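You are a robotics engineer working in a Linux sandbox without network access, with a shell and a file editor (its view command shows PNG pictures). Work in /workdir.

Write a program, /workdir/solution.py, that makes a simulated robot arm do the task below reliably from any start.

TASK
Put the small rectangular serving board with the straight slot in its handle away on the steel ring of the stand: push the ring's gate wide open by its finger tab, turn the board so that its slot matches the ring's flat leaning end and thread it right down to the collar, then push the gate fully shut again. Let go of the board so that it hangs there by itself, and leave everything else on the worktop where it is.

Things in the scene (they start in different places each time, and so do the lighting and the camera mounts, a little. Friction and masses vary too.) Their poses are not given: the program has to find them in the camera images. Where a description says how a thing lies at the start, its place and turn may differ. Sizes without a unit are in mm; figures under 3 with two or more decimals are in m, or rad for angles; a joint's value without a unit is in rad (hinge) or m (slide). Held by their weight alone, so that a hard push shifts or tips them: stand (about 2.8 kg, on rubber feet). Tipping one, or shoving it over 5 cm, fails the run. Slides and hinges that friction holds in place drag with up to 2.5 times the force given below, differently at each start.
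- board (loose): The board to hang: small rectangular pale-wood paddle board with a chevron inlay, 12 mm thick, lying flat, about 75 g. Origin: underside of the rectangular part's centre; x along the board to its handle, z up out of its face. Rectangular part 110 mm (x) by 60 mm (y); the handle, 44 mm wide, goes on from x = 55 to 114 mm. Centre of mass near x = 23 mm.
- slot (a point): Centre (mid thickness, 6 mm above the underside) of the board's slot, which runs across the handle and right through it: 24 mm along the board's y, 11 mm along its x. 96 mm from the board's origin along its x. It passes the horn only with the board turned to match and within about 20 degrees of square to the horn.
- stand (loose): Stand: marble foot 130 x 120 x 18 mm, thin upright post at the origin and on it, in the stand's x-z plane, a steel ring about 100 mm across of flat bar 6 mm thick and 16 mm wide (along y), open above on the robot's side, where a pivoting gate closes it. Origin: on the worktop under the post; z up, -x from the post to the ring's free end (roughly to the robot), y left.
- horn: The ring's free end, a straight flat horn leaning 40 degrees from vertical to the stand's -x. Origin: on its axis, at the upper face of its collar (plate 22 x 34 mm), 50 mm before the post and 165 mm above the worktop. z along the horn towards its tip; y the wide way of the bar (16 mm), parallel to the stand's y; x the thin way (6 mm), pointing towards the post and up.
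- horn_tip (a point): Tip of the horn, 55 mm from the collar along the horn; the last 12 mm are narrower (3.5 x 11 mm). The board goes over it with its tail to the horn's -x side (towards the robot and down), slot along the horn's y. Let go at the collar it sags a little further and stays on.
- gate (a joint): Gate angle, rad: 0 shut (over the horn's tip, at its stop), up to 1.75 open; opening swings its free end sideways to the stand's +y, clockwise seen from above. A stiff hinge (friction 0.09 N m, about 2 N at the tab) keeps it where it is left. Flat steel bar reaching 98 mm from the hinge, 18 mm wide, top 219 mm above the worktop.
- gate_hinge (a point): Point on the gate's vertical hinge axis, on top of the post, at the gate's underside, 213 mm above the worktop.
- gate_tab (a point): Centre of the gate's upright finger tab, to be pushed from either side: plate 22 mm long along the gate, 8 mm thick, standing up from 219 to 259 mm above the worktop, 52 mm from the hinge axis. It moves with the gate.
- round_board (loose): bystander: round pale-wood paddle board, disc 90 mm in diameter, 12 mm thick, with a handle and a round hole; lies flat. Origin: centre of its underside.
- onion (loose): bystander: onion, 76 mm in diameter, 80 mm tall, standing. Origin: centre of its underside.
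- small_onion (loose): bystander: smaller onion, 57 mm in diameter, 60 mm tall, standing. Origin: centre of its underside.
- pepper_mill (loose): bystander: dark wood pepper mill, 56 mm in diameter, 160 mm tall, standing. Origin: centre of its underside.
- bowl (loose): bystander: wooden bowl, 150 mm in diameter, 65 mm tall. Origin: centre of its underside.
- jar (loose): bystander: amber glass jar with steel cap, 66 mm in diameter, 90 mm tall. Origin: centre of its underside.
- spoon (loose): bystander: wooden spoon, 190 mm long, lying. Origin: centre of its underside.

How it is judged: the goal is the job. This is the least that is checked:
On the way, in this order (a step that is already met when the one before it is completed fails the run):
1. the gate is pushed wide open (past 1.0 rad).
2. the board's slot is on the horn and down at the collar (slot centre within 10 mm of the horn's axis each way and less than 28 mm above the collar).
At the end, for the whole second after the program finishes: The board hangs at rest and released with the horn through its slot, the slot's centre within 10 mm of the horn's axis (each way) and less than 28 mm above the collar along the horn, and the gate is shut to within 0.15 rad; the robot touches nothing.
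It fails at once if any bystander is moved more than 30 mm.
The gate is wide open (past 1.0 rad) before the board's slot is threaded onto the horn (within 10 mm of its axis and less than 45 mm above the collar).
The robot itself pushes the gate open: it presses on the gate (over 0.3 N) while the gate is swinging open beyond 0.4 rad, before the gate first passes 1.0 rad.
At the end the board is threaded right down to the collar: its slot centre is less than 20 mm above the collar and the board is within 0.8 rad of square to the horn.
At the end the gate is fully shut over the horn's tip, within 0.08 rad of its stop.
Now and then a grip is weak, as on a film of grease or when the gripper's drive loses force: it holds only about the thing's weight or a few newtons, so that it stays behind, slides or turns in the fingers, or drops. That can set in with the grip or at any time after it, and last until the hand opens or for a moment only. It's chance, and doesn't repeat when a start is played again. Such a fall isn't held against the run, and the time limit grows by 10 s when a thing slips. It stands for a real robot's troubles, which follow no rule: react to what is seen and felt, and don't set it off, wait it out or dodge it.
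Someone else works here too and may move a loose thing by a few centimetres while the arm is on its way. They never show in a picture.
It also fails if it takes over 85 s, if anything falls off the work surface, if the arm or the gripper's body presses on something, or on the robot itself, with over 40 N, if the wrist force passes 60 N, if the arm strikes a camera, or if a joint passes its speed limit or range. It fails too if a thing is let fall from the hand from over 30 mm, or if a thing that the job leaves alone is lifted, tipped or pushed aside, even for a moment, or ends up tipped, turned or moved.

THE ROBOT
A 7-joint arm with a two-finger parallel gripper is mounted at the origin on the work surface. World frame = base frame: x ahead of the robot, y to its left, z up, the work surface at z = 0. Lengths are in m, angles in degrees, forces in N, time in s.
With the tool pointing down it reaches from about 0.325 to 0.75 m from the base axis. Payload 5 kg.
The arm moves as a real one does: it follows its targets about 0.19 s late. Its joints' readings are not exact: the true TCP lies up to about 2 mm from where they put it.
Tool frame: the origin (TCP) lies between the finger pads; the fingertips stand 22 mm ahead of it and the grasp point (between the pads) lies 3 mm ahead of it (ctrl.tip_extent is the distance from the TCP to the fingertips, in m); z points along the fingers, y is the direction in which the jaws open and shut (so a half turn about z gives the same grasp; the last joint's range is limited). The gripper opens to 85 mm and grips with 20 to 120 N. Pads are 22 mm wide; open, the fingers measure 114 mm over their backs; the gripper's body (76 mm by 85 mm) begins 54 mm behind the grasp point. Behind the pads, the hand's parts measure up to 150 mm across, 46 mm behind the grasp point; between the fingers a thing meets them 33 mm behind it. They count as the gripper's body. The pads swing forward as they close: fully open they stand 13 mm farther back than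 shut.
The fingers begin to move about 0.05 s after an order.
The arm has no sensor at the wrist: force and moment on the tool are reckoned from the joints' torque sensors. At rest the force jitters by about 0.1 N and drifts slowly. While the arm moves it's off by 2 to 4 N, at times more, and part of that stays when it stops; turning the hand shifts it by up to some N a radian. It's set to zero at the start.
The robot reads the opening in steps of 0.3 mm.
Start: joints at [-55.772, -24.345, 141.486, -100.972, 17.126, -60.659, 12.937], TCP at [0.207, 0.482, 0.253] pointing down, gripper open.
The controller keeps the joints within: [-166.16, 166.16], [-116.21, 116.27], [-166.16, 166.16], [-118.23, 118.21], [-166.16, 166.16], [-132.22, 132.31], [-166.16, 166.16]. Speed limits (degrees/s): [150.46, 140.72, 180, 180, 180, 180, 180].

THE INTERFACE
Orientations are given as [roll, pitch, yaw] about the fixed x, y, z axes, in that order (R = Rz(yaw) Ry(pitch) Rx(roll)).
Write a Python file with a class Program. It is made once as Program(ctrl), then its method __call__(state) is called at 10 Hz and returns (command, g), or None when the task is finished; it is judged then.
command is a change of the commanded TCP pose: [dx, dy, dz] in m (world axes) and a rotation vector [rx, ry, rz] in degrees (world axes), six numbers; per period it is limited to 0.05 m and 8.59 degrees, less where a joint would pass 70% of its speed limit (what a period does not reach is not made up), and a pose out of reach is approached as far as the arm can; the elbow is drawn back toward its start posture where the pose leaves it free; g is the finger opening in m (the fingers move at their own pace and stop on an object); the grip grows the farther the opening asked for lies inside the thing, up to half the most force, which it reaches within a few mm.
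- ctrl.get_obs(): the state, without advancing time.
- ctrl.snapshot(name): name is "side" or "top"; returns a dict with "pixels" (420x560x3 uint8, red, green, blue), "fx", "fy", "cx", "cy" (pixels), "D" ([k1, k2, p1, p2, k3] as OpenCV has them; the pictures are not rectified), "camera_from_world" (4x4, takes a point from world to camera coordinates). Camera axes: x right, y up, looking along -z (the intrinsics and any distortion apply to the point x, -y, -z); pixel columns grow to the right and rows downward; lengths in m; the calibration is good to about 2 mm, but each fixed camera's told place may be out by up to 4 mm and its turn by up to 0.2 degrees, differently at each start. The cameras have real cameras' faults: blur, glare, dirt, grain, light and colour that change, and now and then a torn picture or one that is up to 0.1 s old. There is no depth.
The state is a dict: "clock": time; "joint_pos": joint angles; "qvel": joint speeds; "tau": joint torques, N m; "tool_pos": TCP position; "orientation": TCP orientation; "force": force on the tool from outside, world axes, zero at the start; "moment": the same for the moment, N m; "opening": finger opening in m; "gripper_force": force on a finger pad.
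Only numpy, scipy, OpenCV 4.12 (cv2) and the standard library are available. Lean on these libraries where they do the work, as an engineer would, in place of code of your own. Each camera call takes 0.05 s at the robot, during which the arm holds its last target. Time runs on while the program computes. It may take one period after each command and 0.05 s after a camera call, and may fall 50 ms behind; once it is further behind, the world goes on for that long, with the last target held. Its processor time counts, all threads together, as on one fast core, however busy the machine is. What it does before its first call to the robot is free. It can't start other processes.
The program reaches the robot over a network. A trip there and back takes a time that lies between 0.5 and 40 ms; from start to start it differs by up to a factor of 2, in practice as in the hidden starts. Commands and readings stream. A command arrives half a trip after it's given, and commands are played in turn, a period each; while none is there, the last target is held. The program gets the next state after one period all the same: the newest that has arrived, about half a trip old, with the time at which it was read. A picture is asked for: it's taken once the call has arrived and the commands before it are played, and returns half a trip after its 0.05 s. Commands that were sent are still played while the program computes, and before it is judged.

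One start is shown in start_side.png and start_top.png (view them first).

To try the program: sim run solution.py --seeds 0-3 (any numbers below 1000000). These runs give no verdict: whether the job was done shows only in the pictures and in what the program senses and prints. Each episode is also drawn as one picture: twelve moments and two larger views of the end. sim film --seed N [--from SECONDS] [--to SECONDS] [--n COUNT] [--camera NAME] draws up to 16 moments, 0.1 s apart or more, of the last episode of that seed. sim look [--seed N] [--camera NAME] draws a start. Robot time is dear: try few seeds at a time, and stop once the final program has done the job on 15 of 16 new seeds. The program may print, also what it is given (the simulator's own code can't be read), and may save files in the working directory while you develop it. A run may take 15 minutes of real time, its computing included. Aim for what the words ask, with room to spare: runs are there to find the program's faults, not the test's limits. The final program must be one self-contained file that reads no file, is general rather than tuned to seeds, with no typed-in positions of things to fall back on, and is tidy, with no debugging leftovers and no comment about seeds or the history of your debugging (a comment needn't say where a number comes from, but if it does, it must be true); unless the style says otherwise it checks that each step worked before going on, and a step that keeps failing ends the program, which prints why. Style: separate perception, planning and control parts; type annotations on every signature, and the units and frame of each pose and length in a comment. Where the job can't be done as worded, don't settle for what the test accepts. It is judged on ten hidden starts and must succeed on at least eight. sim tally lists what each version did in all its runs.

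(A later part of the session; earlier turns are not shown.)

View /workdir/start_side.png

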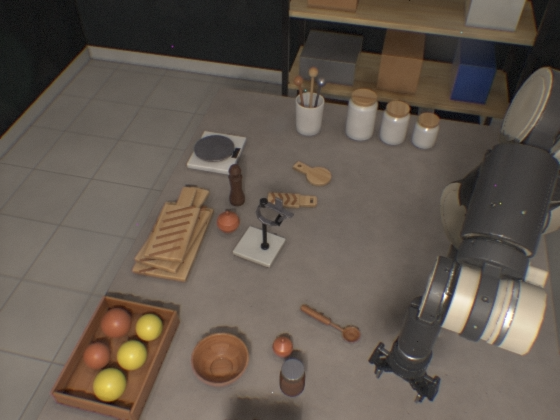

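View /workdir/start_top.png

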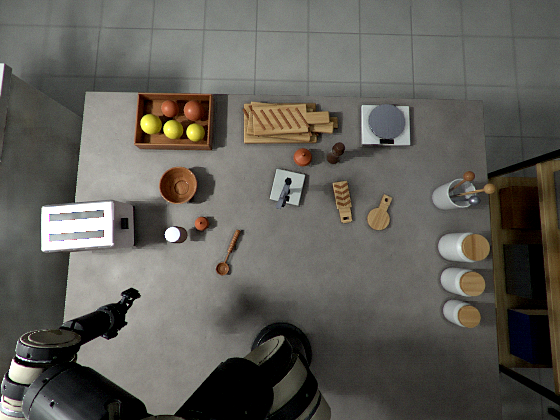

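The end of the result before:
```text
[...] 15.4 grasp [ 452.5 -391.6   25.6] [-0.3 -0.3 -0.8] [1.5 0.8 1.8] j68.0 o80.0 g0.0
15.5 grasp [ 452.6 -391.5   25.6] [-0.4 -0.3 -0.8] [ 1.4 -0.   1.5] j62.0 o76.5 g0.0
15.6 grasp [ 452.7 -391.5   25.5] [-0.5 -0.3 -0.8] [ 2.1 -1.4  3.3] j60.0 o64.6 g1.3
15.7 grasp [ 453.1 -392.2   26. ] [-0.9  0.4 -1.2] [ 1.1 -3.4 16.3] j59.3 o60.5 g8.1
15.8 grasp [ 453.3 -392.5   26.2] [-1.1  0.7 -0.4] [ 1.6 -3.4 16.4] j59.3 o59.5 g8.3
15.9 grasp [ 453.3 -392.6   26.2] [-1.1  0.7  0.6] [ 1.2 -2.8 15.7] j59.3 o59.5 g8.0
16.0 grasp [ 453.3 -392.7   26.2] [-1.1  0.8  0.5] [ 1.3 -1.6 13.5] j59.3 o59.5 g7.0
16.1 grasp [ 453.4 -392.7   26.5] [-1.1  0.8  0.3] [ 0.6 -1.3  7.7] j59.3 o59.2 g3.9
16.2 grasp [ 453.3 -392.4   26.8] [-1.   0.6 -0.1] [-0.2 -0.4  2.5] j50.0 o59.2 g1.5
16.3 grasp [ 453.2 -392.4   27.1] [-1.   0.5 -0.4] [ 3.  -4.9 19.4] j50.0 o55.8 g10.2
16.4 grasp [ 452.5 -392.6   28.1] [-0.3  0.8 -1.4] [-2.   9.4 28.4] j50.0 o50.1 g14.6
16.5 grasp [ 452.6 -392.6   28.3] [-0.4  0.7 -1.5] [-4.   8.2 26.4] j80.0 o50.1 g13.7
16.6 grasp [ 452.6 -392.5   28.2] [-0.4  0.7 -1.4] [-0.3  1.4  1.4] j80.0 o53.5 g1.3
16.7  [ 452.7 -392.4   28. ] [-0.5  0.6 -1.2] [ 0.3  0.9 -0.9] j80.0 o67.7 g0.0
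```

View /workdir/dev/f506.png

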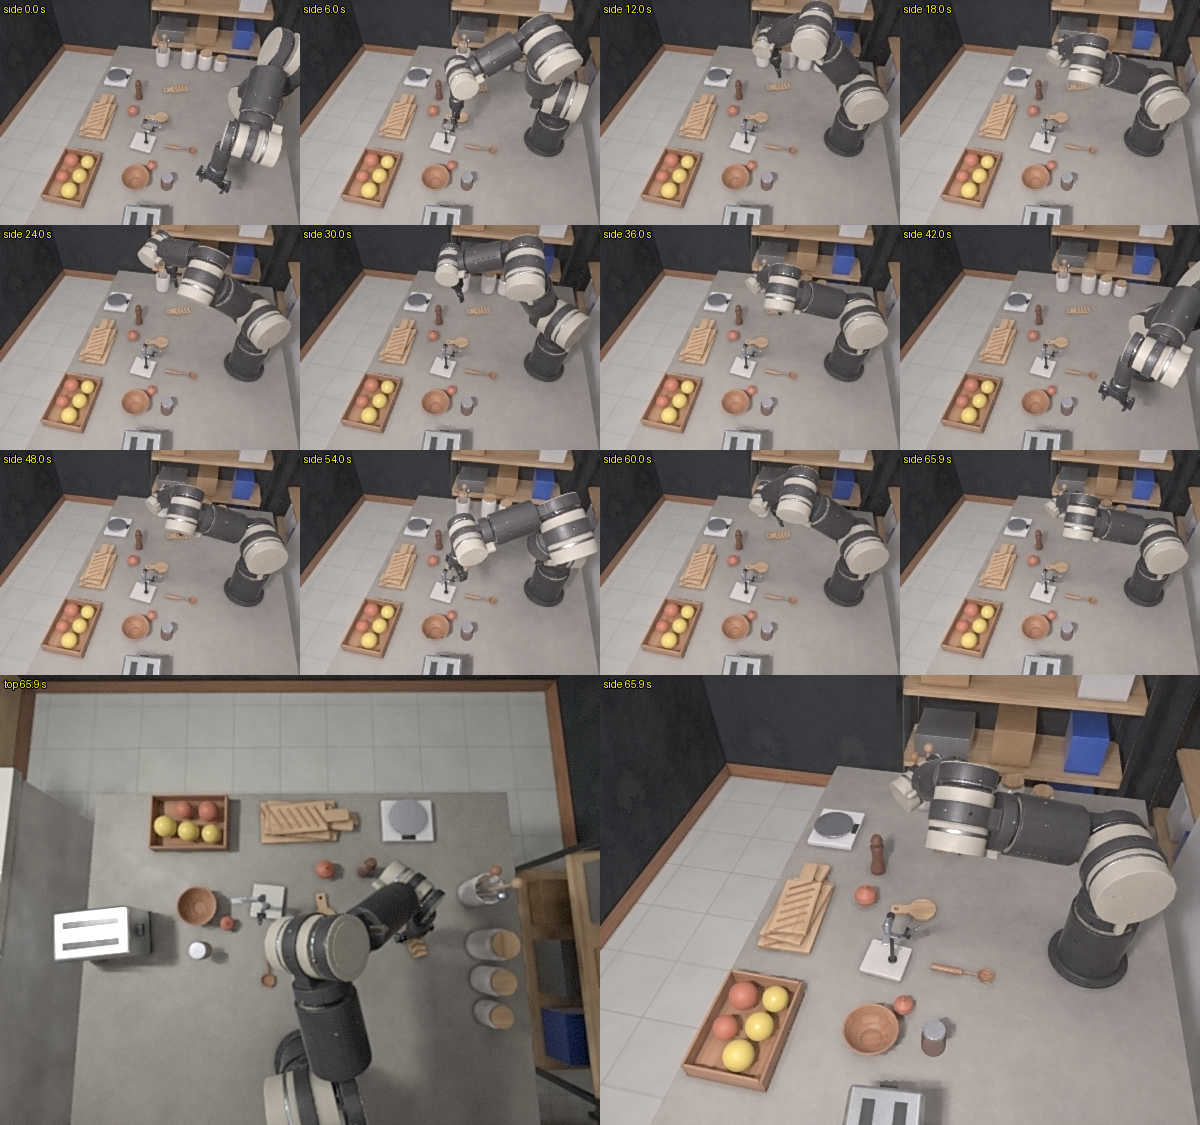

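```bash
cd /workdir && PYTHONPATH=dev python3 - <<'E'
from ed import *
rep('''    roll: float = 0.0  # hand's tilt about the board's length, rad; the board is thick enough for about 0.09
''','')
rep(" + BOARD_WIDTH / 2 * abs(self.roll))",")")
rep('''        return (self.pivot() @ pose(roll=self.roll) @ pose(pitch=self.lean)
                @ pose(z=TIP_AHEAD_ON_BOARD, yaw=np.pi * self.flipped) @ POINT_DOWN)''','''        return (self.pivot() @ pose(pitch=self.lean) @ pose(z=TIP_AHEAD_ON_BOARD, yaw=np.pi * self.flipped)
                @ POINT_DOWN)''')
between("TURNING_GRIPS = [","ENTRY_HEIGHT = ",'''TURNING_GRIPS = [Grip(BOARD_CENTRE + shift, np.radians(lean), flipped) for shift in (0, 0.02, -0.03, -0.055)
                 for lean in (0, 15, -15, 30, -30) for flipped in (False, True)]
''')
rep(" + 9 * abs(g.roll) for g"," for g")
rep('''    def turning_grips(self''','''    def fetch(self, board: Array) -> tuple[Array, Array] | None:
        """How to draw in a board that lies too far round to the right for a grasp; None if there is no call or room.

        Returns the TCP pose with both fingertips just behind its far edge, and the board's move (m, world).
        """
        efforts = self.rate(np.array([board @ grip.tool() for grip in TURNING_GRIPS]))[0]
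        if np.arctan2(board[1, 3], board[0, 3]) > -0.45 or efforts.min() < 0.06:
            return None
        across = board @ pose(BOARD_CENTRE, yaw=np.copysign(np.pi / 2, board[1, 1]))  # its x points to the left
        behind = -(BOARD_WIDTH / 2 + PAD_HALF_WIDTH + FETCH_GAP)
        tools = np.array([across @ Grip(behind, np.radians(lean), flipped).tool()
                          for lean in (15, 25) for flipped in (False, True)])
        effort, gap, _ = self.rate(tools)
        best = np.argmin(effort + (gap < 0))
        for distance in (0.06, 0.04, 0.025):
            move = distance * across[:3, 0]
            if effort[best] < 0.1 and gap[best] > 0 and self.clearance((pose(*move) @ board)[None], self.BOARD) > 0.015:
                return tools[best], move
        return None

    def turning_grips(self''')
rep("CARRY_LIFTS = (","FETCH_GAP = 0.012  # between the board and the fingertips that come down behind it, m\nCARRY_LIFTS = (")
rep('''    def take_board(self''','''    def draw_board_in(self, tool: Array, move: Array) -> Steps:
        """From TCP pose `tool` behind the board, slide it by `move` (m, world) with both fingertips."""
        arm = self.arm
        arm.jaws = self.FIRM_JAWS
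        end = pose(*move * (1 + FETCH_GAP / np.linalg.norm(move))) @ tool
        yield from arm.move((pose(z=0.04) @ tool, arm.CARRY), within=arm.ROUGH)
        yield from arm.move((tool, arm.NEAR * 0.6))
        yield from arm.move((end, arm.NEAR * 0.6), within=arm.ROUGH)
        yield from arm.move((pose(*-0.2 * move[:2], 0.04) @ end, arm.NEAR), within=None)
        self.board = pose(*move) @ self.board

    def take_board(self''')
rep('''        for _ in range(self.ATTEMPTS + 1):
            yield from self.hover_over_board()''','''        for _ in range(self.ATTEMPTS + 2):
            yield from self.hover_over_board()''')
rep('''                continue
            spot, turning, lift''','''                continue
            if (fetch := planner.fetch(self.board)) is not None:
                yield from self.draw_board_in(*fetch)
                continue
            spot, turning, lift''')
rep('''        arm.jaws = self.FIRM_JAWS
        end =''','''        arm.jaws = BOARD_WIDTH - 0.012  # spreads them on both sides of its centre of mass
        end =''')
save()
E
awk 'length>120{print FNR": "length}' solution.py; dev/go 506 | cut -c1-170; k=$(grep -oP 'log \K\d+' dev/last.txt); python3 dev/tr.py $k 14.5 18 | cut -c1-120 | awk 'NR%2'; cd dev;  export OMP_NUM_THREADS=1; YR='(-.42,-.32)' python3 sweep.py 0 200 | grep -E "@|^200|stand|elbow|tcp|draw"| cut -c1-240
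```

```text
seed 506: ran (53.08 s, 3.36 s of it while the program computed)
  peaks (forces smoothed over 0.04 s; joint_speed as a share of its limit): {'wrist_N': 8.23, 'joint_speed': 0.66}; upsets: ['board was moved 34 mm at 11.9 s']
      4.5       find_stand [573.4 149.1  -5.4]
      6.0   8.9 swing_gate 1.2820916378404945 [-112  -47  131  -76   35  -72  114]
     12.6       find_board [ 427.1 -403.2   21.2] 0.79
      9.8  12.6 hover_over_board  [-164  -47  152  -97    8  -48  -32]
     12.6       transfer [ 445.7 -352.1   48. ] Grip(along=0.023, lean=np.float64(0.5235987755982988), flipped=False) 0.04
     12.6  16.9 grasp True [-166  -91  117  -64   49  -79  -60]
     18.7  19.0 ease_grip  [-149  -78  131  -89   35  -54  -72]
     21.0       find_board [ 441.9 -347.6   48.4] 0.8
     20.1  21.0 hover_over_board  [-157  -50  139  -99   26  -47  -75]
     21.0  24.7 grasp True [-151  -80  146  -89    5  -57  -44]
     28.4       find_stand [573.3 149.2  -5.8]
     28.4       find_raised_board [ 3.7  1.9 -1.2] -4.3
     28.4       measure_grip [-1.6 -3.4 -0.3]
    plan 50 [[0.0, 0.0], [0.0, 0.0], [0.0, 0.0], [1.0, -3.0]]
     34.5       centre 0 True [4.9 1.2]
     36.4       centre 1 True [4.9 0.9]
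     28.4  39.0 THREAD True [4.9 0.9] peak 8.0 [-105  -48  135 -107   49  -55    9]
     41.9       find_stand [573.3 149.3  -5.9]
     41.9       find_raised_board [ 7.8  4.6 -2.6] -23.3
     41.9       find_hung_board 5.3
     39.5  41.9 check_board True [-105  -30  129  -87   24  -74   27]
     44.5       find_stand [573.2 149.7  -6. ]
     45.8  48.8 swing_gate 1.291856006719172 [-116  -22  156  -99   10  -61   43]
     41.9  51.8 shut_gate  [-107  -21  144  -93   13  -71   40]
    Done: the board hangs at the collar and the gate is shut.
    log 63384
1 run
14.5 grasp [ 455.8 -391.6   62.2] [ 0.8 -0.1 -4.6] [-0.6  0.6  0.3] j80.0 o80.0 g0.0
14.7 grasp [ 457.4 -390.9   61.8] [ -0.7  -0.9 -16.7] [-0.   0.3  1. ] j80.0 o80.0 g0.0
14.9 grasp [ 457.5 -390.9   52.5] [ -0.9  -0.9 -21. ] [0.6 0.  1.7] j80.0 o80.0 g0.0
15.1 grasp [ 456.  -392.5   37.6] [  0.7   0.8 -13.5] [0.7 0.9 1.3] j80.0 o80.0 g0.0
15.3 grasp [ 454.5 -391.8   26.3] [ 2.2  0.1 -3.2] [0.8 0.1 1.6] j80.0 o80.0 g0.0
15.5 grasp [ 457.3 -391.    24.9] [-0.7 -0.8 -1.9] [ 0.1 -0.1  0.7] j80.0 o80.0 g0.0
15.7 grasp [ 457.2 -391.1   24.1] [-0.5 -0.6 -1. ] [-1.1  0.6  0.6] j80.0 o80.0 g0.0
15.9 grasp [ 456.6 -391.3   23.3] [ 0.1 -0.5 -0.2] [-1.5  1.   0.9] j62.0 o76.5 g0.0
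16.1 grasp [ 456.6 -391.4   23.4] [ 0.  -0.4 -0.3] [-0.9  0.5  1. ] j59.3 o60.2 g0.0
16.3 grasp [ 456.7 -391.4   23.5] [-0.  -0.3  1.6] [-1.4  2.   4.1] j59.3 o59.5 g10.9
16.5 grasp [ 456.6 -392.1   24. ] [0.1 0.3 1.1] [-1.7 -0.1  0.1] j59.3 o59.5 g10.9
16.7 grasp [ 457.6 -390.8   25.6] [-0.9 -1.  -0.5] [-0.2 -0.7 -2.5] j50.0 o57.3 g65.8
16.9  [ 457.2 -391.4   25.9] [-0.5 -0.4  2.2] [-0.1  0.  -2. ] j50.0 o57.0 g63.7
17.1  [ 456.3 -391.6   25.5] [ 0.3 -0.2 17.6] [ 0.4  0.6 -1.1] j50.0 o57.0 g63.8
17.3  [ 455.2 -392.    34.6] [ 3.8 11.2 24.5] [ 0.4  0.2 -2. ] j50.0 o57.0 g63.8
17.5  [ 454.9 -390.    52.5] [ 8.9 36.6 10.5] [-0.4 -1.  -1.5] j50.0 o57.0 g63.8
17.7  [ 460.8 -370.    62.9] [ 5.7 37.1 -8.7] [-0.8 -0.7 -1.7] j50.0 o57.0 g63.8
17.9  [ 468.1 -340.7   60.8] [ -1.1  12.2 -20.5] [-0.3  0.1 -0.5] j50.0 o57.0 g63.8
7 [692, 130, 5] [580, -402, -158] 100 the board lies out of reach, or too close to other things for the hand to get at it @hover_over_board None {'hover_over_board': 2} {}
17 [494, 36, -14] [508, -393, -25] 519  {} {'stand': (-3, 'grasp')}
41 [646, 144, 9] [594, -395, 7] 114 the board lies out of reach, or too close to other things for the hand to get at it @hover_over_board None {'hover_over_board': 8} {}
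44 [595, 13, -3] [560, -403, -160] 97 the board lies out of reach, or too close to other things for the hand to get at it @hover_over_board None {} {}
71 [491, 9, -12] [454, -409, 170] 231 the arm cannot reach a pose that it needs @grasp (0.023, 0, False, [-181, -53, 160, -96, 27, -37, 154]) {'grasp': 44} {}
74 [678, 146, 7] [587, -364, 9] 172 the arm cannot reach a pose that it needs @grasp (-0.032, 0, False, [-180, -61, 160, -74, 23, -49, -34]) {'hover_over_board': 14, 'grasp': 89} {}
77 [643, 153, 13] [589, -414, -170] 227 the board lies out of reach, or too close to other things for the hand to get at it @hover_over_board None {'hover_over_board': 2} {}
89 [699, 198, 17] [525, -418, 2] 101 the board lies out of reach, or too close to other things for the hand to get at it @hover_over_board None {} {}
101 [597, 92, 14] [445, -409, -173] 194 the arm cannot reach a pose that it needs @grasp (0.023, -15, True, [-181, -62, 157, -80, 17, -56, -33]) {'grasp': 179} {}
105 [508, 74, 10] [483, -418, 177] 242 the arm cannot reach a pose that it needs @grasp (0.043, 0, False, [-182, -53, 160, -93, 26, -38, 148]) {'grasp': 90} {}
108 [670, 177, -14] [517, -396, -153] 168 the arm cannot reach a pose that it needs @draw_board_in None {'draw_board_in': 21} {}
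113 [557, 58, 11] [568, -399, -8] 111 the board lies out of reach, or too close to other things for the hand to get at it @hover_over_board None {'hover_over_board': 7} {}
116 [658, 57, -18] [537, -409, 8] 114 the board lies out of reach, or too close to other things for the hand to get at it @hover_over_board None {'hover_over_board': 7} {}
117 [631, 201, 16] [552, -411, -10] 100 the board lies out of reach, or too close to other things for the hand to get at it @hover_over_board None {'hover_over_board': 3} {}
119 [601, 138, 10] [539, -414, -20] 151 the arm cannot reach a pose that it needs @grasp (-0.007, -15, False, [-183, -53, 163, -93, 30, -22, -17]) {'grasp': 51} {}
128 [576, 39, -9] [539, -416, -168] 97 the board lies out of reach, or too close to other things for the hand to get at it @hover_over_board None {} {}
130 [579, 148, -8] [440, -413, -18] 218 the arm cannot reach a pose that it needs @grasp (-0.007, 0, False, [-182, -53, 160, -94, 26, -38, -17]) {'grasp': 76} {}
131 [626, 168, 1] [473, -412, 175] 99 the board lies out of reach, or too close to other things for the hand to get at it @hover_over_board None {} {}
140 [608, 34, -15] [472, -403, -178] 96 the board lies out of reach, or too close to other things for the hand to get at it @hover_over_board None {} {}
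143 [670, 124, -3] [454, -384, 168] 170 the arm cannot reach a pose that it needs @grasp (0.023, 0, False, [-181, -52, 160, -97, 27, -36, 156]) {'grasp': 45} {}
148 [500, 35, -4] [481, -411, -37] 520  {} {'stand': (-1, 'grasp')}
149 [644, 133, -12] [510, -401, -163] 159 the arm cannot reach a pose that it needs @grasp (0.043, -15, False, [-179, -65, 157, -73, 16, -59, 140]) {'grasp': 131} {}
155 [568, 70, 8] [567, -374, 82] 386  {'hover_over_board': 1} {'stand': (-16, 'grasp')}
161 [584, 8, 16] [595, -405, -143] 98 the board lies out of reach, or too close to other things for the hand to get at it @hover_over_board None {'hover_over_board': 2} {}
165 [511, 45, 10] [448, -412, -26] 207 the arm cannot reach a pose that it needs @grasp (-0.032, 0, False, [-181, -52, 160, -97, 27, -36, -10]) {'grasp': 21} {}
173 [636, 235, 16] [597, -387, 17] 114 the board lies out of reach, or too close to other things for the hand to get at it @hover_over_board None {'hover_over_board': 11} {}
177 [644, 38, 10] [582, -414, -14] 114 the board lies out of reach, or too close to other things for the hand to get at it @hover_over_board None {'hover_over_board': 5} {}
182 [525, 89, -1] [506, -341, -75] 449  {} {'stand': (3, 'grasp')}
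189 [667, 234, 2] [474, -415, -173] 268 the arm cannot reach a pose that it needs @grasp (0.043, -15, False, [-179, -61, 157, -81, 18, -56, 147]) {'grasp': 79} {}
197 [679, 175, -8] [567, -419, -147] 100 the board lies out of reach, or too close to other things for the hand to get at it @hover_over_board None {} {}
200 26 [460.  582.1 623. ]
```

```bash
cd /workdir/dev; export OMP_NUM_THREADS=1; cat > fe.py <<'E'
from sweep import *
for k,st,b in((41,(646,144,9),(594,-395,7)),(131,(626,168,1),(473,-412,175)),(74,(678,146,7),(587,-364,9)),(143,(670,124,-3),(454,-384,168)),(108,(670,177,-14),(517,-396,-153))):
    f=lambda a:pose(a[0]/1e3,a[1]/1e3,yaw=np.radians(a[2]));P=PickPlanner(SC[k%12][2],f(st));board=f(b)
    across=board@pose(BOARD_CENTRE,yaw=np.copysign(np.pi/2,board[1,1]))
    T=np.array([across@Grip(-.053,np.radians(l),True).tool() for l in(15,25,35,45)]);e,g,_=P.rate(T)
    print(k,e*100,g*1e3,[round(1e3*P.clearance((pose(*d*across[:3,0])@board)[None],P.BOARD)[0]) for d in(0,.025,.06)]);print(np.degrees(settled_joints(T)).round())
E
python3 fe.py
```

```text
41 [12.4  0.   0.   0. ] [90.7 77.9 63.  47.6] [28, 3, -32]
[[-176.  -68.  155.  -67.   13.  -44.   69.]
 [-166.  -69.  149.  -79.    7.  -33.   79.]
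 [-157.  -76.  142.  -88.    5.  -24.   89.]
 [-149.  -85.  135.  -93.    5.  -18.   99.]]
131 [ 4.8  0.   6.8 12.7] [91.5 81.4 71.1 61. ] [29, 6, -22]
[[-175.  -58.  153.  -98.   18.  -27.   69.]
 [-164.  -64.  146. -106.   18.  -18.   77.]
 [-154.  -73.  141. -111.   20.  -11.   84.]
 [-146.  -85.  137. -113.   22.   -8.   93.]]
74 [2.1 0.  0.  0. ] [94.2 86.9 79.2 62. ] [33, 14, -20]
[[-172.  -66.  154.  -73.   13.  -41.   69.]
 [-162.  -68.  148.  -85.    9.  -29.   79.]
 [-152.  -75.  141.  -93.    8.  -20.   88.]
 [-144.  -86.  135.  -97.    9.  -15.   97.]]
143 [0.  0.  1.  3.1] [81.4 72.2 62.7 53.3] [21, 0, -28]
[[-171.  -56.  152. -104.   19.  -25.   77.]
 [-160.  -63.  146. -110.   18.  -18.   86.]
 [-150.  -72.  142. -114.   18.  -14.   95.]
 [-143.  -83.  140. -115.   16.  -13.  106.]]
108 [ 7.8 12.2 38.4 62.7] [168.1 158.4 155.8 151.6] [179, 170, 159]
[[-176.  -58.  155.  -92.   21.  -25.   36.]
 [-167.  -60.  150. -104.   26.   -8.   37.]
 [-159.  -65.  148. -112.   36.    7.   36.]
 [-153.  -73.  149. -117.   45.   21.   38.]]
```

```bash
cd /workdir && PYTHONPATH=dev python3 - <<'E'
from ed import *
rep("for lean in (15, 25) for flipped","for lean in (15, 20, 25) for flipped")
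rep('''        for distance in (0.06, 0.04, 0.025):
            move = distance * across[:3, 0]
            if effort[best] < 0.1 and gap[best] > 0 and self.clearance((pose(*move) @ board)[None], self.BOARD) > 0.015:
                return tools[best], move
        return None
''','''        moves = np.outer(np.arange(0.02, 0.065, 0.01), across[:3, 0])
        free = self.clearance(np.array([pose(*move) @ board for move in moves]), self.BOARD) > 0.005
        if effort[best] > 0.06 or gap[best] < 0 or not free[0]:
            return None
        return tools[best], moves[np.logical_and.accumulate(free)][-1]
''')
save()
E
awk 'length>120{print FNR": "length}' solution.py; python3 - <<'E'
s=open('solution.py').read();assert s.count('efforts.min() < 0.06')==1
open('dev/iF.py','w').write('''
import inspect as _i2,textwrap as _tw
_f0=PickPlanner.fetch;_k=[0]
def _f1(self,b):
    _k[0]+=1
    if _k[0]>1:return _f0(self,b)
    r0=self.rate;c=[0]
    def r1(*a,**k):
        c[0]+=1;x=r0(*a,**k);return (x[0]+1,*x[1:]) if c[0]==1 else x
    self.rate=r1;r=_f0(self,b);self.rate=r0;print('fetch',r and r[1]*1e3);return r
PickPlanner.fetch=_f1
''')
E
dev/go 506 dev/iF.py | cut -c1-170; k=$(grep -oP 'log \K\d+' dev/last.txt); python3 dev/tr.py $k 14.5 18 | cut -c1-120 | awk 'NR%2'; cd dev;  export OMP_NUM_THREADS=1; YR='(-.41,.02)' python3 sweep.py 2000 2300 | grep -E "@|^300|elbow|tcp|draw"| cut -c1-240
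```

```text
seed 506: ran (59.21 s, 2.88 s of it while the program computed)
  peaks (forces smoothed over 0.04 s; joint_speed as a share of its limit): {'wrist_N': 16.91, 'joint_speed': 0.55}; upsets: ['board was moved 34 mm at 11.7 s']
      4.5       find_stand [573.4 149.1  -5.4]
      5.7   8.7 swing_gate 1.285173597279936 [-112  -47  131  -76   35  -72  114]
     12.3       find_board [ 426.9 -403.1   21.2] 0.79
      9.5  12.3 hover_over_board  [-164  -47  152  -97    8  -48  -32]
    fetch [-21.7  56.    0. ]
     12.3  17.8 draw_board_in  [-158  -69  122 -106   77  -40   -6]
     19.7       find_board [ 403.  -338.8   21.8] 0.82
     17.8  19.7 hover_over_board  [-153  -54  132 -104   33  -46  -55]
     19.7       transfer [ 367.3 -291.5   24. ] Grip(along=0.023, lean=np.float64(0.0), flipped=False) 0.04
     19.7  23.6 grasp True [-166  -61  138 -101   60  -43  -83]
     25.2  25.5 ease_grip  [-160  -56  138 -113   63  -38  -88]
     27.6       find_board [ 364.2 -285.4   24.4] 0.83
     26.6  27.6 hover_over_board  [-147  -57  122 -110   50  -52  -74]
     27.6  31.2 grasp True [-153  -78  147  -88   18  -69  -35]
     34.9       find_stand [573.4 149.2  -5.7]
     34.9       find_raised_board [ 5.2  1.  -0.1] -4.2
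     34.9       measure_grip [ 0.2 -4.8 -0. ]
    plan 50 [[0.0, 0.0], [0.0, 0.0], [0.0, 0.0], [1.0, -3.0]]
     40.8       centre 0 True [4.9 1.2]
     42.7       centre 1 True [4.9 0.7]
     34.9  45.3 THREAD True [4.9 0.7] peak 9.4 [-105  -47  137 -107   48  -54   10]
     48.2       find_stand [573.2 149.7  -6. ]
     48.2       find_raised_board [ 7.6  3.9 -2. ] -23.3
     48.2       find_hung_board 5.2
     45.8  48.2 check_board True [-105  -30  130  -87   24  -74   27]
     50.6       find_stand [573.2 149.7  -6. ]
     52.0  55.0 swing_gate 1.2826176511589438 [-116  -22  156  -99   10  -61   43]
     48.2  57.9 shut_gate  [-107  -21  144  -93   13  -71   40]
    Done: the board hangs at the collar and the gate is shut.
    log 63384
1 run
14.5 draw_board_in [ 467.  -439.1   63.3] [-1.1 -0.9 -6.6] [ 1.6  1.2 -1.8] j48.0 o47.9 g0.0
14.7 draw_board_in [ 467.7 -439.1   61.6] [ -1.8  -0.9 -17.4] [ 1.9  1.7 -0.7] j48.0 o47.9 g0.0
14.9 draw_board_in [ 466.4 -439.5   51. ] [ -0.5  -0.6 -20.5] [2.  1.4 0.6] j48.0 o47.9 g0.0
15.1 draw_board_in [ 464.9 -440.    36.6] [  0.9  -0.  -13.4] [2.8 1.6 1.9] j48.0 o47.9 g0.0
15.3 draw_board_in [ 463.9 -440.4   25.3] [ 2.   0.4 -3.2] [4.7 1.4 0.4] j48.0 o47.9 g0.0
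15.5 draw_board_in [ 465.4 -439.9   22.7] [ 0.5 -0.1 -0.6] [ 3.   0.4 -0.4] j48.0 o47.9 g0.0
15.7 draw_board_in [ 466.6 -439.6   23.2] [-2.5  4.8 -1.1] [ 0.9  1.5 -1.1] j48.0 o47.9 g0.0
15.9 draw_board_in [ 464.5 -438.3   22.8] [-4.6 15.6 -0.7] [ 2.1  1.  -1. ] j48.0 o47.9 g0.1
16.1 draw_board_in [ 461.3 -429.3   22.4] [-6.5 20.3 -0.3] [ 3.  -0.9  0.4] j48.0 o47.9 g0.5
16.3 draw_board_in [ 458.1 -414.9   22.7] [-8.6 19.4 -0.5] [ 3.8 -0.2 -1.5] j48.0 o47.9 g0.1
16.5 draw_board_in [ 452.7 -401.7   22.6] [-8.7 19.4 -0.4] [ 2.8 -0.   0.1] j48.0 o47.9 g0.4
16.7 draw_board_in [ 446.9 -388.7   22.4] [-6.4 14.3 -0.3] [ 2.6 -0.5 -0. ] j48.0 o47.9 g0.5
16.9 draw_board_in [ 442.9 -377.5   22.5] [-3.1  4.6 -0.4] [ 3.7  0.6 -1. ] j48.0 o47.9 g0.1
17.1 draw_board_in [ 440.7 -373.3   22.5] [-0.5 -0.4  2.5] [ 3.8  0.4 -0. ] j48.0 o47.9 g0.2
17.3 draw_board_in [ 439.8 -373.3   22.7] [ 2.  -4.4 16.7] [ 3.7  0.7 -1.2] j48.0 o47.9 g0.0
17.5 draw_board_in [ 439.7 -375.8   31.9] [ 3.9 -6.7 24.7] [ 2.5  2.6 -1.7] j48.0 o47.9 g0.0
17.7 draw_board_in [ 443.3 -380.3   49.5] [ 0.9 -3.8 12.7] [ 2.8  1.1 -1.9] j48.0 o47.9 g0.0
17.9 hover_over_board [ 444.6 -383.    60.2] [-1.4  1.8  5.6] [ 2.1  1.6 -1.3] j80.0 o51.7 g0.0
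2091 [566, 84, 0] [562, -348, 11] 157 the arm cannot reach a pose that it needs @grasp (0.023, 0, False, [-177, -62, 160, -71, 23, -50, -32]) {'hover_over_board': 9, 'grasp': 19} {}
2157 [592, 5, 17] [470, -404, 169] 229 the arm cannot reach a pose that it needs @grasp (0.043, 0, False, [-181, -52, 160, -97, 27, -36, 156]) {'grasp': 23} {}
2204 [633, 58, -16] [587, -401, -4] 226 the arm cannot reach a pose that it needs @grasp (-0.032, -15, False, [-183, -53, 165, -90, 32, -26, -35]) {'hover_over_board': 8, 'grasp': 42} {}
300 3 [452. 522. 556.]
```

```bash
cd /workdir && python3 - <<'E'
import ast,re
s=open('solution.py').read();t=ast.parse(s);names=set()
for n in ast.walk(t):
    if isinstance(n,(ast.FunctionDef,ast.ClassDef)):names.add(n.name)
    if isinstance(n,ast.Name) and n.id.isupper():names.add(n.id)
    if isinstance(n,ast.FunctionDef) and (n.returns is None or any(a.annotation is None and a.arg!='self' for a in n.args.args)):print('untyped',n.name)
print([n for n in names if len(re.findall(r'\b'+n+r'\b',s))<2])
E
sed -n '/^# ---.*control/,$p' solution.py
```

```text
['__call__', 'Program']
# ------------------------------------------------------------------------------ control

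class Arm:
    """Motion and sensing; its generator methods yield one command per period."""

    FAST, CARRY, NEAR, SLOW = 0.42, 0.30, 0.12, 0.04  # m/s
    EXACT, ROUGH = 0.0016, 0.004  # how near a target counts as reached, m

    def __init__(self, state: dict) -> None:
        self.sense(state)
        self.target = self.tool.copy()  # commanded TCP pose, m, world
        self.jaws = float(state["opening"])  # commanded opening, m
        self.carrying = False

    def sense(self, state: dict) -> None:
        self.state = state
        self.tool = pose(*state["tool_pos"])  # measured TCP pose, m, world
        self.tool[:3, :3] = Rotation.from_euler("xyz", state["orientation"], degrees=True).as_matrix()

    def holds_board(self) -> bool:
        return abs(self.state["opening"] - BOARD_WIDTH) < 0.006

    def grips_firmly(self) -> bool:
        return self.state["gripper_force"] > 30

    def step(self, target: Array) -> Steps:
        """One period towards a nearby TCP pose."""
        change = pose_error(target, self.target)
        self.target = target
        yield np.concatenate([change[:3], np.degrees(change[3:])])
        if self.carrying and not self.holds_board():
            self.carrying = False
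            raise BoardLost

    def wait(self, periods: int) -> Steps:
        for _ in range(periods):
            yield from self.step(self.target)

    def settle(self, within: float = EXACT) -> Steps:
        """Wait for the arm to come `within` (m) of its target, and five times as many rad; returns whether it did."""
        close = 0
        for _ in range(10):
            yield from self.wait(1)
            error = pose_error(self.target, self.tool)
            close = close + 1 if max(np.linalg.norm(error[:3]), np.linalg.norm(error[3:]) / 5) < within else 0
            if close == 2:
                break
        return close > 0

    def move(self, *legs: tuple[Array, float], within: float | None = EXACT) -> Steps:
        """Go through (TCP pose, speed) legs and end `within` (m) of the last; None does not wait for that.

        What the controller has dropped on the way, at a joint's speed limit, is made up at the end.
        """
        for _ in range(3):
            for target in trajectory([self.target, *(leg[0] for leg in legs)], [leg[1] for leg in legs]):
                yield from self.step(target)
            if within is None or (yield from self.settle(within)):
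                return
            self.target, legs = self.tool.copy(), [(legs[-1][0], self.SLOW)]
        raise TaskError("the arm cannot reach a pose that it needs")

    def mean_force(self, periods: int = 3) -> Steps:
        """Force on the resting tool, N, world axes."""
        readings = []
        for _ in range(periods):
            yield from self.wait(1)
            readings.append(self.state["force"])
        return np.mean(readings, axis=0)


class Threading:
    """Takes the held board from above the horn's tip down to the collar.

    The grip gives way like a soft spring along the horn, so a snag is hardly felt in that
    direction. Sideways it is stiff, so the slot is centred by touching its walls.
    """

    CONTACT = 2.8  # force that stands out of the estimate's noise, N
    JAM = 7.0  # N; the stand begins to move at about 10
    CAUGHT = 5.0  # pull along the horn that a free board does not give, N
    FEELING_HEIGHT = HORN_SHOULDER + 0.002  # above the collar, with the narrow tip well inside the slot, m
    SQUARE_PLAY = np.array([0.0075, 0.013])  # of the tip in the slot along the horn's x and y, m
    FEELING_STEP = (0.0007, 0.001)  # m per period
    USUAL_OFFSET = (0.0027, 0.0012)  # where touch finds the slot's middle on average, m along the horn's x and y

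    def __init__(self, arm: Arm, plan: HangPlan) -> None:
        """The plan is for the stand as the arm's readings and the planned grip would put it."""
        self.arm, self.plan, self.horn = arm, plan, plan.stand @ HORN
        self.offset = np.array(self.USUAL_OFFSET)  # of the slot along the horn's x and y, m
        self.play = self.SQUARE_PLAY - BOARD_THICKNESS * np.abs(np.sin(plan.attitude(self.FEELING_HEIGHT)))
        self.rest = np.zeros(3)  # force reading out of contact, N, world axes

    def hand(self, height: float) -> Array:
        return self.plan.hand(height, self.offset)

    def force(self) -> Array:
        """Force on the board along the horn's axes, N."""
        return (self.arm.state["force"] - self.rest) @ self.horn[:3, :3]

    def slot(self) -> Array:
        """The slot's centre in the horn frame, from the arm's readings."""
        return (inv(self.horn) @ self.arm.tool @ inv(self.plan.grip.tool()) @ SLOT)[:3, 3]

    def run(self) -> Steps:
        """Returns whether the board is on the horn; if not, it is above the tip again."""
        arm = self.arm
        yield from arm.move((self.hand(APPROACH_HEIGHT), arm.NEAR * 0.6), (self.hand(ENTRY_HEIGHT + 0.003), arm.SLOW))
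        self.rest = yield from arm.mean_force()
        for _ in range(2):
            yield from arm.move((self.hand(self.FEELING_HEIGHT), arm.SLOW * 0.6), within=None)
            yield from arm.wait(2)
            if not arm.grips_firmly():
                break
            found_x = yield from self.centre(0)
            found_y = yield from self.centre(1)
            if not found_x and found_y:
                found_x = yield from self.centre(0)
            # A grip that weakens with the tip in the slot feels no walls, but lets the board follow the horn.
            if not (found_x and found_y) and arm.grips_firmly():
                break
            if (yield from self.slide_down()):
                return True
        return not (yield from self.draw_off())

    def centre(self, axis: int) -> Steps:
        """Touch the slot's two walls along one of the horn's axes and go to their middle, if both are there."""
        arm, play, start = self.arm, self.play[axis], self.offset[axis]
        walls = []
        for sign in (1, -1):
            push = 0.0
            while push < self.CONTACT and sign * (self.offset[axis] - start) < play + 0.006 and arm.grips_firmly():
                self.offset[axis] += sign * self.FEELING_STEP[axis]
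                yield from arm.step(self.hand(self.FEELING_HEIGHT))
                push = -sign * self.force()[axis]
            if push >= self.CONTACT:
                walls.append(self.slot()[axis])
            self.offset[axis] = walls[0] - play / 2 if len(walls) == 1 else np.mean(walls) if walls else start
            yield from arm.step(self.hand(self.FEELING_HEIGHT))
            yield from arm.wait(2)
        return len(walls) == 2 and 0.2 * play < walls[0] - walls[1] < play + 0.006

    def slide_down(self) -> Steps:
        """Follow the horn, yielding sideways, until the board presses lightly on the collar."""
        force = np.zeros(3)
        heights = np.concatenate([np.arange(self.FEELING_HEIGHT, 0.036, -0.0015), np.arange(0.035, -0.004, -0.0025)])
        for height in [*heights, *[heights[-1]] * 3]:
            yield from self.arm.step(self.hand(height))
            force = (force + self.force()) / 2
            if np.linalg.norm(force) > self.JAM:
                return self.slot()[2] < SLOT[2, 3] + 0.006
            self.offset += np.clip(0.0002 * (force[:2] - np.clip(force[:2], -1.8, 1.8)), -0.0004, 0.0004)
        return True

    def draw_off(self) -> Steps:
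        """Back up the horn; returns False if the board has sunk in the fingers and is caught on it."""
        for height in np.arange(self.slot()[2] - SLOT[2, 3], APPROACH_HEIGHT + 0.02, 0.002):
            yield from self.arm.step(self.hand(height))
            if self.force()[2] < -self.CAUGHT:
                yield from self.arm.move((self.hand(height - 0.012), self.arm.SLOW), within=None)
                return False
        return True


class Job:
    """The task, step by step; each step checks its result."""

    APPROACH_JAWS = 0.080  # openings, m
    LIGHT_JAWS = 0.0593
    FIRM_JAWS = 0.050
    TRAVEL_HEIGHT = 0.32  # TCP height at which the fingers clear everything, m above the worktop
    ATTEMPTS = 4

    def __init__(self, arm: Arm, eyes: Perception) -> None:
        self.arm, self.eyes = arm, eyes
        self.gate_angle = 0.0  # rad
        self.out_of_the_way = arm.tool.copy()  # TCP pose from which both cameras see everything
        self.stand, self.board, self.obstacles = eyes.survey(self.gate_angle)  # poses: m, world

    def run(self) -> Steps:
        yield from self.open_gate()
        for _ in range(self.ATTEMPTS):
            try:
                grip = choose_grip(self.stand)
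                yield from self.take_board(grip)
                if not (yield from self.hang_board(grip)):
                    continue
            except BoardLost:
                print("The board slipped out of the fingers.")
            if (yield from self.check_board()):
                break
        else:
            raise TaskError("the board would not stay in the fingers until it was on the horn")
        yield from self.shut_gate()

    # Looking

    def hand_part(self) -> Part:
        return self.eyes.hand, self.arm.tool

    def stand_part(self) -> Part:
        return stand_mesh(self.gate_angle), self.stand

    def update_stand(self, view: View, *occluders: Part) -> float:
        """Find the stand again; returns how far (m) its horn has moved. If hidden, it is where it was last seen."""
        found = self.eyes.find_stand(view, self.gate_angle, self.stand, [self.hand_part(), *occluders])
        if found is None:
            print("The stand is hidden in this picture.")
            return 0.0
        moved = np.linalg.norm(((found - self.stand) @ HORN)[:3, 3])
        self.stand = found
        return float(moved)

    def survey_again(self) -> Steps:
        """Take the arm out of both cameras' way and find everything anew."""
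        arm = self.arm
        arm.jaws = self.APPROACH_JAWS
        aside = pose(z=self.TRAVEL_HEIGHT - self.out_of_the_way[2, 3]) @ self.out_of_the_way
        yield from arm.move((self.raised(self.TRAVEL_HEIGHT), arm.CARRY), (aside, arm.FAST), within=None)
        self.stand, self.board, self.obstacles = self.eyes.survey(self.gate_angle)

    def raised(self, height: float) -> Array:
        """The commanded TCP pose, lifted to at least `height`."""
        return pose(z=max(height - self.arm.target[2, 3], 0)) @ self.arm.target

    # The gate

    def straddle_tab(self) -> Steps:
        """From travel height: lower the fingers on both sides of the tab."""
        arm = self.arm
        arm.jaws = GATE_GAP
        for _ in range(3):
            yield from arm.move((gate_hand(self.stand, self.gate_angle, 0, 0.055), arm.FAST))
            if self.update_stand(self.eyes.look()) < 0.006:
                break
        yield from arm.move((gate_hand(self.stand, self.gate_angle, 0), arm.NEAR), within=None)

    def swing_gate(self, angle: float) -> Steps:
        """Push the tab round to `angle`; returns the finger's force (N) late in the swing."""
        arm = self.arm
        push = 1 if angle > self.gate_angle else -1
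        yield from arm.move((gate_hand(self.stand, self.gate_angle, push), arm.SLOW), within=None)
        forces = []
        share = np.convolve(np.linspace(0, 1, 18), np.ones(4) / 4, "full")[:18]
        for s in np.concatenate([share, np.linspace(share[-1], 1, 4)[1:]]):
            yield from arm.step(gate_hand(self.stand, self.gate_angle + s * (angle - self.gate_angle), push))
            forces.append(arm.state["gripper_force"])
        yield from arm.wait(2)
        return float(np.median(forces[-7:]))

    def leave_tab(self) -> Steps:
        arm = self.arm
        yield from arm.move((gate_hand(self.stand, self.gate_angle, 0), arm.NEAR),
                            (gate_hand(self.stand, self.gate_angle, 0, 0.065), arm.NEAR * 1.5), within=None)

    def open_gate(self) -> Steps:
        arm = self.arm
        yield from arm.move((self.raised(self.TRAVEL_HEIGHT), arm.FAST), within=None)
        for _ in range(3):
            yield from self.straddle_tab()
            if (yield from self.swing_gate(GATE_WIDE)) > 0.3:
                self.gate_angle = GATE_WIDE
                yield from self.leave_tab()
                return
            yield from arm.move((self.raised(self.TRAVEL_HEIGHT), arm.NEAR), within=None)
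        raise TaskError("the finger does not meet the gate's tab")

    def shut_gate(self) -> Steps:
        """Swing the gate nearly shut with the arm; the finger alone then feels for its stop."""
        arm = self.arm
        for _ in range(2):
            yield from self.straddle_tab()
            drag = yield from self.swing_gate(0.10)
            stopped = False
            if drag > 0.3:
                for self.gate_angle in (0.10, -0.08):
                    arm.jaws = GATE_GAP
                    yield from arm.move((gate_hand(self.stand, self.gate_angle, -1), arm.SLOW))
                    while arm.jaws > 0.014 and not stopped:
                        arm.jaws -= 0.0015
                        yield from arm.wait(1)
                        stopped = arm.state["gripper_force"] > drag + 0.8
                    if stopped:
                        break
                arm.jaws, self.gate_angle = GATE_GAP, 0.0
            yield from self.leave_tab()
            if stopped:
                yield from arm.settle()
                return
        raise TaskError("the gate does not come to its stop")

    # Taking the board

    def hover_over_board(self) -> Steps:
        """Bring the hand over the board and find the board from there."""
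        arm = self.arm
        arm.jaws = self.APPROACH_JAWS
        for attempt in range(2):
            hover = PickPlanner(self.obstacles, self.stand).hover(self.board)
            legs = [(hover, arm.CARRY)]
            if np.linalg.norm((hover - arm.target)[:2, 3]) > 0.1:
                legs.insert(0, (pose(z=self.TRAVEL_HEIGHT - HOVER_HEIGHT) @ hover, arm.FAST))
            yield from arm.move(*legs, within=arm.ROUGH)
            found, score = self.eyes.find_board(self.eyes.look(), self.board, self.stand_part(), self.hand_part())
            if score > self.eyes.SURE_SCORE:
                self.board = found
                return
            if attempt or np.linalg.norm((found - self.board)[:3, 3]) < 0.008:
                return
            yield from self.survey_again()

    def grasp(self, grip: Grip) -> Steps:
        """Close on the board and lift it off the worktop; returns whether it is held."""
        arm = self.arm
        tool = self.board @ grip.tool()
        yield from arm.move((pose(z=0.04) @ tool, arm.CARRY), within=arm.ROUGH)
        yield from arm.move((tool, arm.NEAR * 0.6))
        # The pads swing forward as they squeeze, so the firm grip waits until the board is off the worktop.
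        for arm.jaws in (0.068, 0.062, 0.060, self.LIGHT_JAWS):
            yield from arm.wait(1)
        for rise in (0.001, 0.002, 0.002, 0.002):
            yield from arm.step(pose(z=rise) @ tool)
        arm.jaws = self.FIRM_JAWS
        yield from arm.wait(3)
        arm.carrying = arm.holds_board() and arm.grips_firmly()
        if not arm.carrying:
            print("The grip does not hold.")
            arm.jaws = self.APPROACH_JAWS
            yield from arm.wait(2)
        return arm.carrying

    def ease_grip(self) -> Steps:
        """Loosen the fingers until the board can give way in them."""
        arm = self.arm
        arm.jaws = max(arm.jaws, self.LIGHT_JAWS)
        for _ in range(5):
            yield from arm.wait(3)
            if arm.state["gripper_force"] < 24:
                return
            arm.jaws += 0.0003

    def set_down(self, tool: Array) -> Steps:
        """From just above: lower the board to the worktop in a grip that gives way, and let go."""
        arm = self.arm
        yield from self.ease_grip()
        yield from arm.move((pose(z=0.0015) @ tool, arm.SLOW))
        arm.carrying, arm.jaws = False, self.APPROACH_JAWS
        yield from arm.wait(3)

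    def draw_board_in(self, tool: Array, move: Array) -> Steps:
        """From TCP pose `tool` behind the board, slide it by `move` (m, world) with both fingertips."""
        arm = self.arm
        arm.jaws = BOARD_WIDTH - 0.012  # spreads them on both sides of its centre of mass
        end = pose(*move * (1 + FETCH_GAP / np.linalg.norm(move))) @ tool
        yield from arm.move((pose(z=0.04) @ tool, arm.CARRY), within=arm.ROUGH)
        yield from arm.move((tool, arm.NEAR * 0.6))
        yield from arm.move((end, arm.NEAR * 0.6), within=arm.ROUGH)
        yield from arm.move((pose(*-0.2 * move[:2], 0.04) @ end, arm.NEAR), within=None)
        self.board = pose(*move) @ self.board

    def take_board(self, grip: Grip) -> Steps:
        """End with the board in `grip`, just off the worktop."""
        arm, staged = self.arm, False
        for _ in range(self.ATTEMPTS + 2):
            yield from self.hover_over_board()
            planner = PickPlanner(self.obstacles, self.stand)
            if planner.can_take(self.board, grip, staged):
                if (yield from self.grasp(grip)):
                    return
                continue
            if (fetch := planner.fetch(self.board)) is not None:
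                yield from self.draw_board_in(*fetch)
                continue
            spot, turning, lift = planner.transfer(self.board, grip)
            if (yield from self.grasp(turning)):
                tool = spot @ turning.tool()
                yield from arm.move((pose(z=lift) @ self.board @ turning.tool(), arm.NEAR),
                                    (pose(z=lift) @ tool, arm.CARRY), (pose(z=0.012) @ tool, arm.NEAR))
                yield from self.set_down(tool)
                self.board, staged = spot, True
        raise TaskError("the board could not be taken in the grip needed to hang it")

    def lay_board_down(self, grip: Grip, droop: float) -> Steps:
        """Put back a board that has turned in the fingers: its handle lands first and it is drawn flat."""
        arm = self.arm
        held = Grip(grip.along, float(np.clip(grip.lean - droop, 0, np.radians(60))))
        places = PickPlanner(self.obstacles, self.stand).staging(self.board, [held], grip)
        if not places:
            raise TaskError("there is no free place on which to lay the board down")
        spot = places[0][0]
        tool = spot @ held.tool()
        length = BOARD_END - grip.along
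        arc = [pose(*spot[:2, 0] * length * (1 - np.cos(a)) * 0.5, 0.012 + length * np.sin(a)) @ tool
               for a in np.linspace(np.pi / 2, 0, 6)]
        yield from arm.move((self.raised(self.TRAVEL_HEIGHT), arm.CARRY),
                            (pose(z=self.TRAVEL_HEIGHT - arc[0][2, 3]) @ arc[0], arm.CARRY), (arc[0], arm.CARRY))
        yield from self.ease_grip()
        yield from arm.move(*((point, arm.NEAR * 0.6) for point in arc[1:]), within=None)
        yield from self.set_down(tool)
        self.board = spot

    # Hanging it

    def hang_board(self, grip: Grip) -> Steps:
        """Thread the held board and let go; returns False if it had to be laid down again."""
        arm = self.arm
        for attempt in range(3):
            show = HangPlan(self.stand, grip).showing()
            above = pose(z=SHOW_HEADROOM) @ show  # also gives a second look another background
            way = [] if attempt else [(self.raised(self.TRAVEL_HEIGHT), arm.CARRY), (above, arm.CARRY)]
            yield from arm.move(*way, (above if attempt == 1 else show, arm.NEAR * 0.7))
            yield from arm.wait(1)
            view, board = self.eyes.look(), arm.tool @ inv(grip.tool())
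            self.update_stand(view, (self.eyes.board, board))
            moved, droop = self.eyes.measure_grip(view, board, board @ grip.pivot(), self.hand_part())
            if moved is None or not arm.grips_firmly():
                print("The board has moved in the fingers." if moved is None else "The grip has gone weak.")
                yield from self.lay_board_down(grip, droop)
                return False
            # Board and stand were measured in one picture, so the camera's errors cancel here.
            if (yield from Threading(arm, HangPlan(pose(*-moved) @ self.stand, grip)).run()):
                arm.carrying = False
                for arm.jaws in (self.LIGHT_JAWS, 0.0597, 0.060, 0.061, 0.066):
                    yield from arm.wait(1)
                return True
        raise TaskError("the slot does not go over the horn")

    def check_board(self) -> Steps:
        """After the board has left the hand: whether it hangs at the collar. If not, find where it lies."""
        arm = self.arm
        arm.jaws = self.APPROACH_JAWS
        yield from arm.wait(2)
        if np.linalg.norm((arm.target - self.stand @ HORN)[:3, 3]) < 0.18:
            back = arm.target @ pose(z=-0.09)
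            yield from arm.move((back, arm.NEAR), (self.beside_ring(), arm.CARRY * 0.7))
            for seated in (0.010, 0.013, 0.013):  # m; the sag alone lifts the slot about 4 mm off the collar
                view = self.eyes.look()
                self.update_stand(view, (self.eyes.board, on_horn(self.stand, 0, -0.35)))
                height = self.eyes.find_hung_board(view, self.stand, self.hand_part())
                if height is None:
                    break
                if height < seated:
                    return True
                yield from self.press_board_down(height)
            else:
                raise TaskError("the board is stuck part of the way down the horn")
        else:
            yield from arm.move((self.raised(HOVER_HEIGHT + 0.03), arm.CARRY))
        if not self.eyes.board_fell:
            self.board, score = self.eyes.find_board(self.eyes.look(), None, self.stand_part(), self.hand_part())
            self.eyes.board_fell = score < self.eyes.SURE_SCORE
        if self.eyes.board_fell:
            yield from self.survey_again()
        return False

    def beside_ring(self) -> Array:
        """TCP pose above the horn from which the side camera sees the whole stand."""
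        return hand_down(self.stand @ pose(-0.04, 0, self.TRAVEL_HEIGHT))

    def press_board_down(self, height: float) -> Steps:
        """Slide a board that hangs too high to the collar, with a fingertip on each side of the horn."""
        arm = self.arm
        arm.jaws = 0.028

        def fingers(at: float) -> Array:
            """TCP pose whose fingertips' edge touches the board when it is `at` (m) above the collar."""
            leading_corner = (on_horn(self.stand, at, -0.3) @ SLOT @ pose(0.004, 0, BOARD_THICKNESS / 2))[:3, 3]
            return hand_down(pose(*leading_corner, yaw=yaw_of(self.stand))) @ pose(-PAD_HALF_WIDTH, 0, -0.0215)

        start = fingers(height + 0.012)
        yield from arm.move((pose(z=0.05) @ start, arm.NEAR), (start, arm.SLOW * 1.5))
        rest = yield from arm.mean_force()
        for at in np.arange(height + 0.012, -0.004, -0.0015):
            yield from arm.step(fingers(at))
            if np.linalg.norm(arm.state["force"] - rest) > 8:
                break
        yield from arm.move((pose(z=0.07) @ arm.tool, arm.NEAR), (self.beside_ring(), arm.NEAR))


class Program:
    """Plays the job one control period at a time."""

    def __init__(self, ctrl: Any) -> None:
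        cv2.setNumThreads(1)
        self.eyes = Perception(ctrl)
        self.arm: Arm | None = None
        self.steps = self.work()

    def work(self) -> Steps:
        try:
            yield from Job(self.arm, self.eyes).run()
            print("Done: the board hangs at the collar and the gate is shut.")
        except TaskError as error:
            print(f"Stopped: {error}.")

    def __call__(self, state: dict) -> tuple[Array, float] | None:
        if self.arm is None:
            self.arm = Arm(state)
        self.arm.sense(state)
        command = next(self.steps, None)
        return None if command is None else (command, self.arm.jaws)
```

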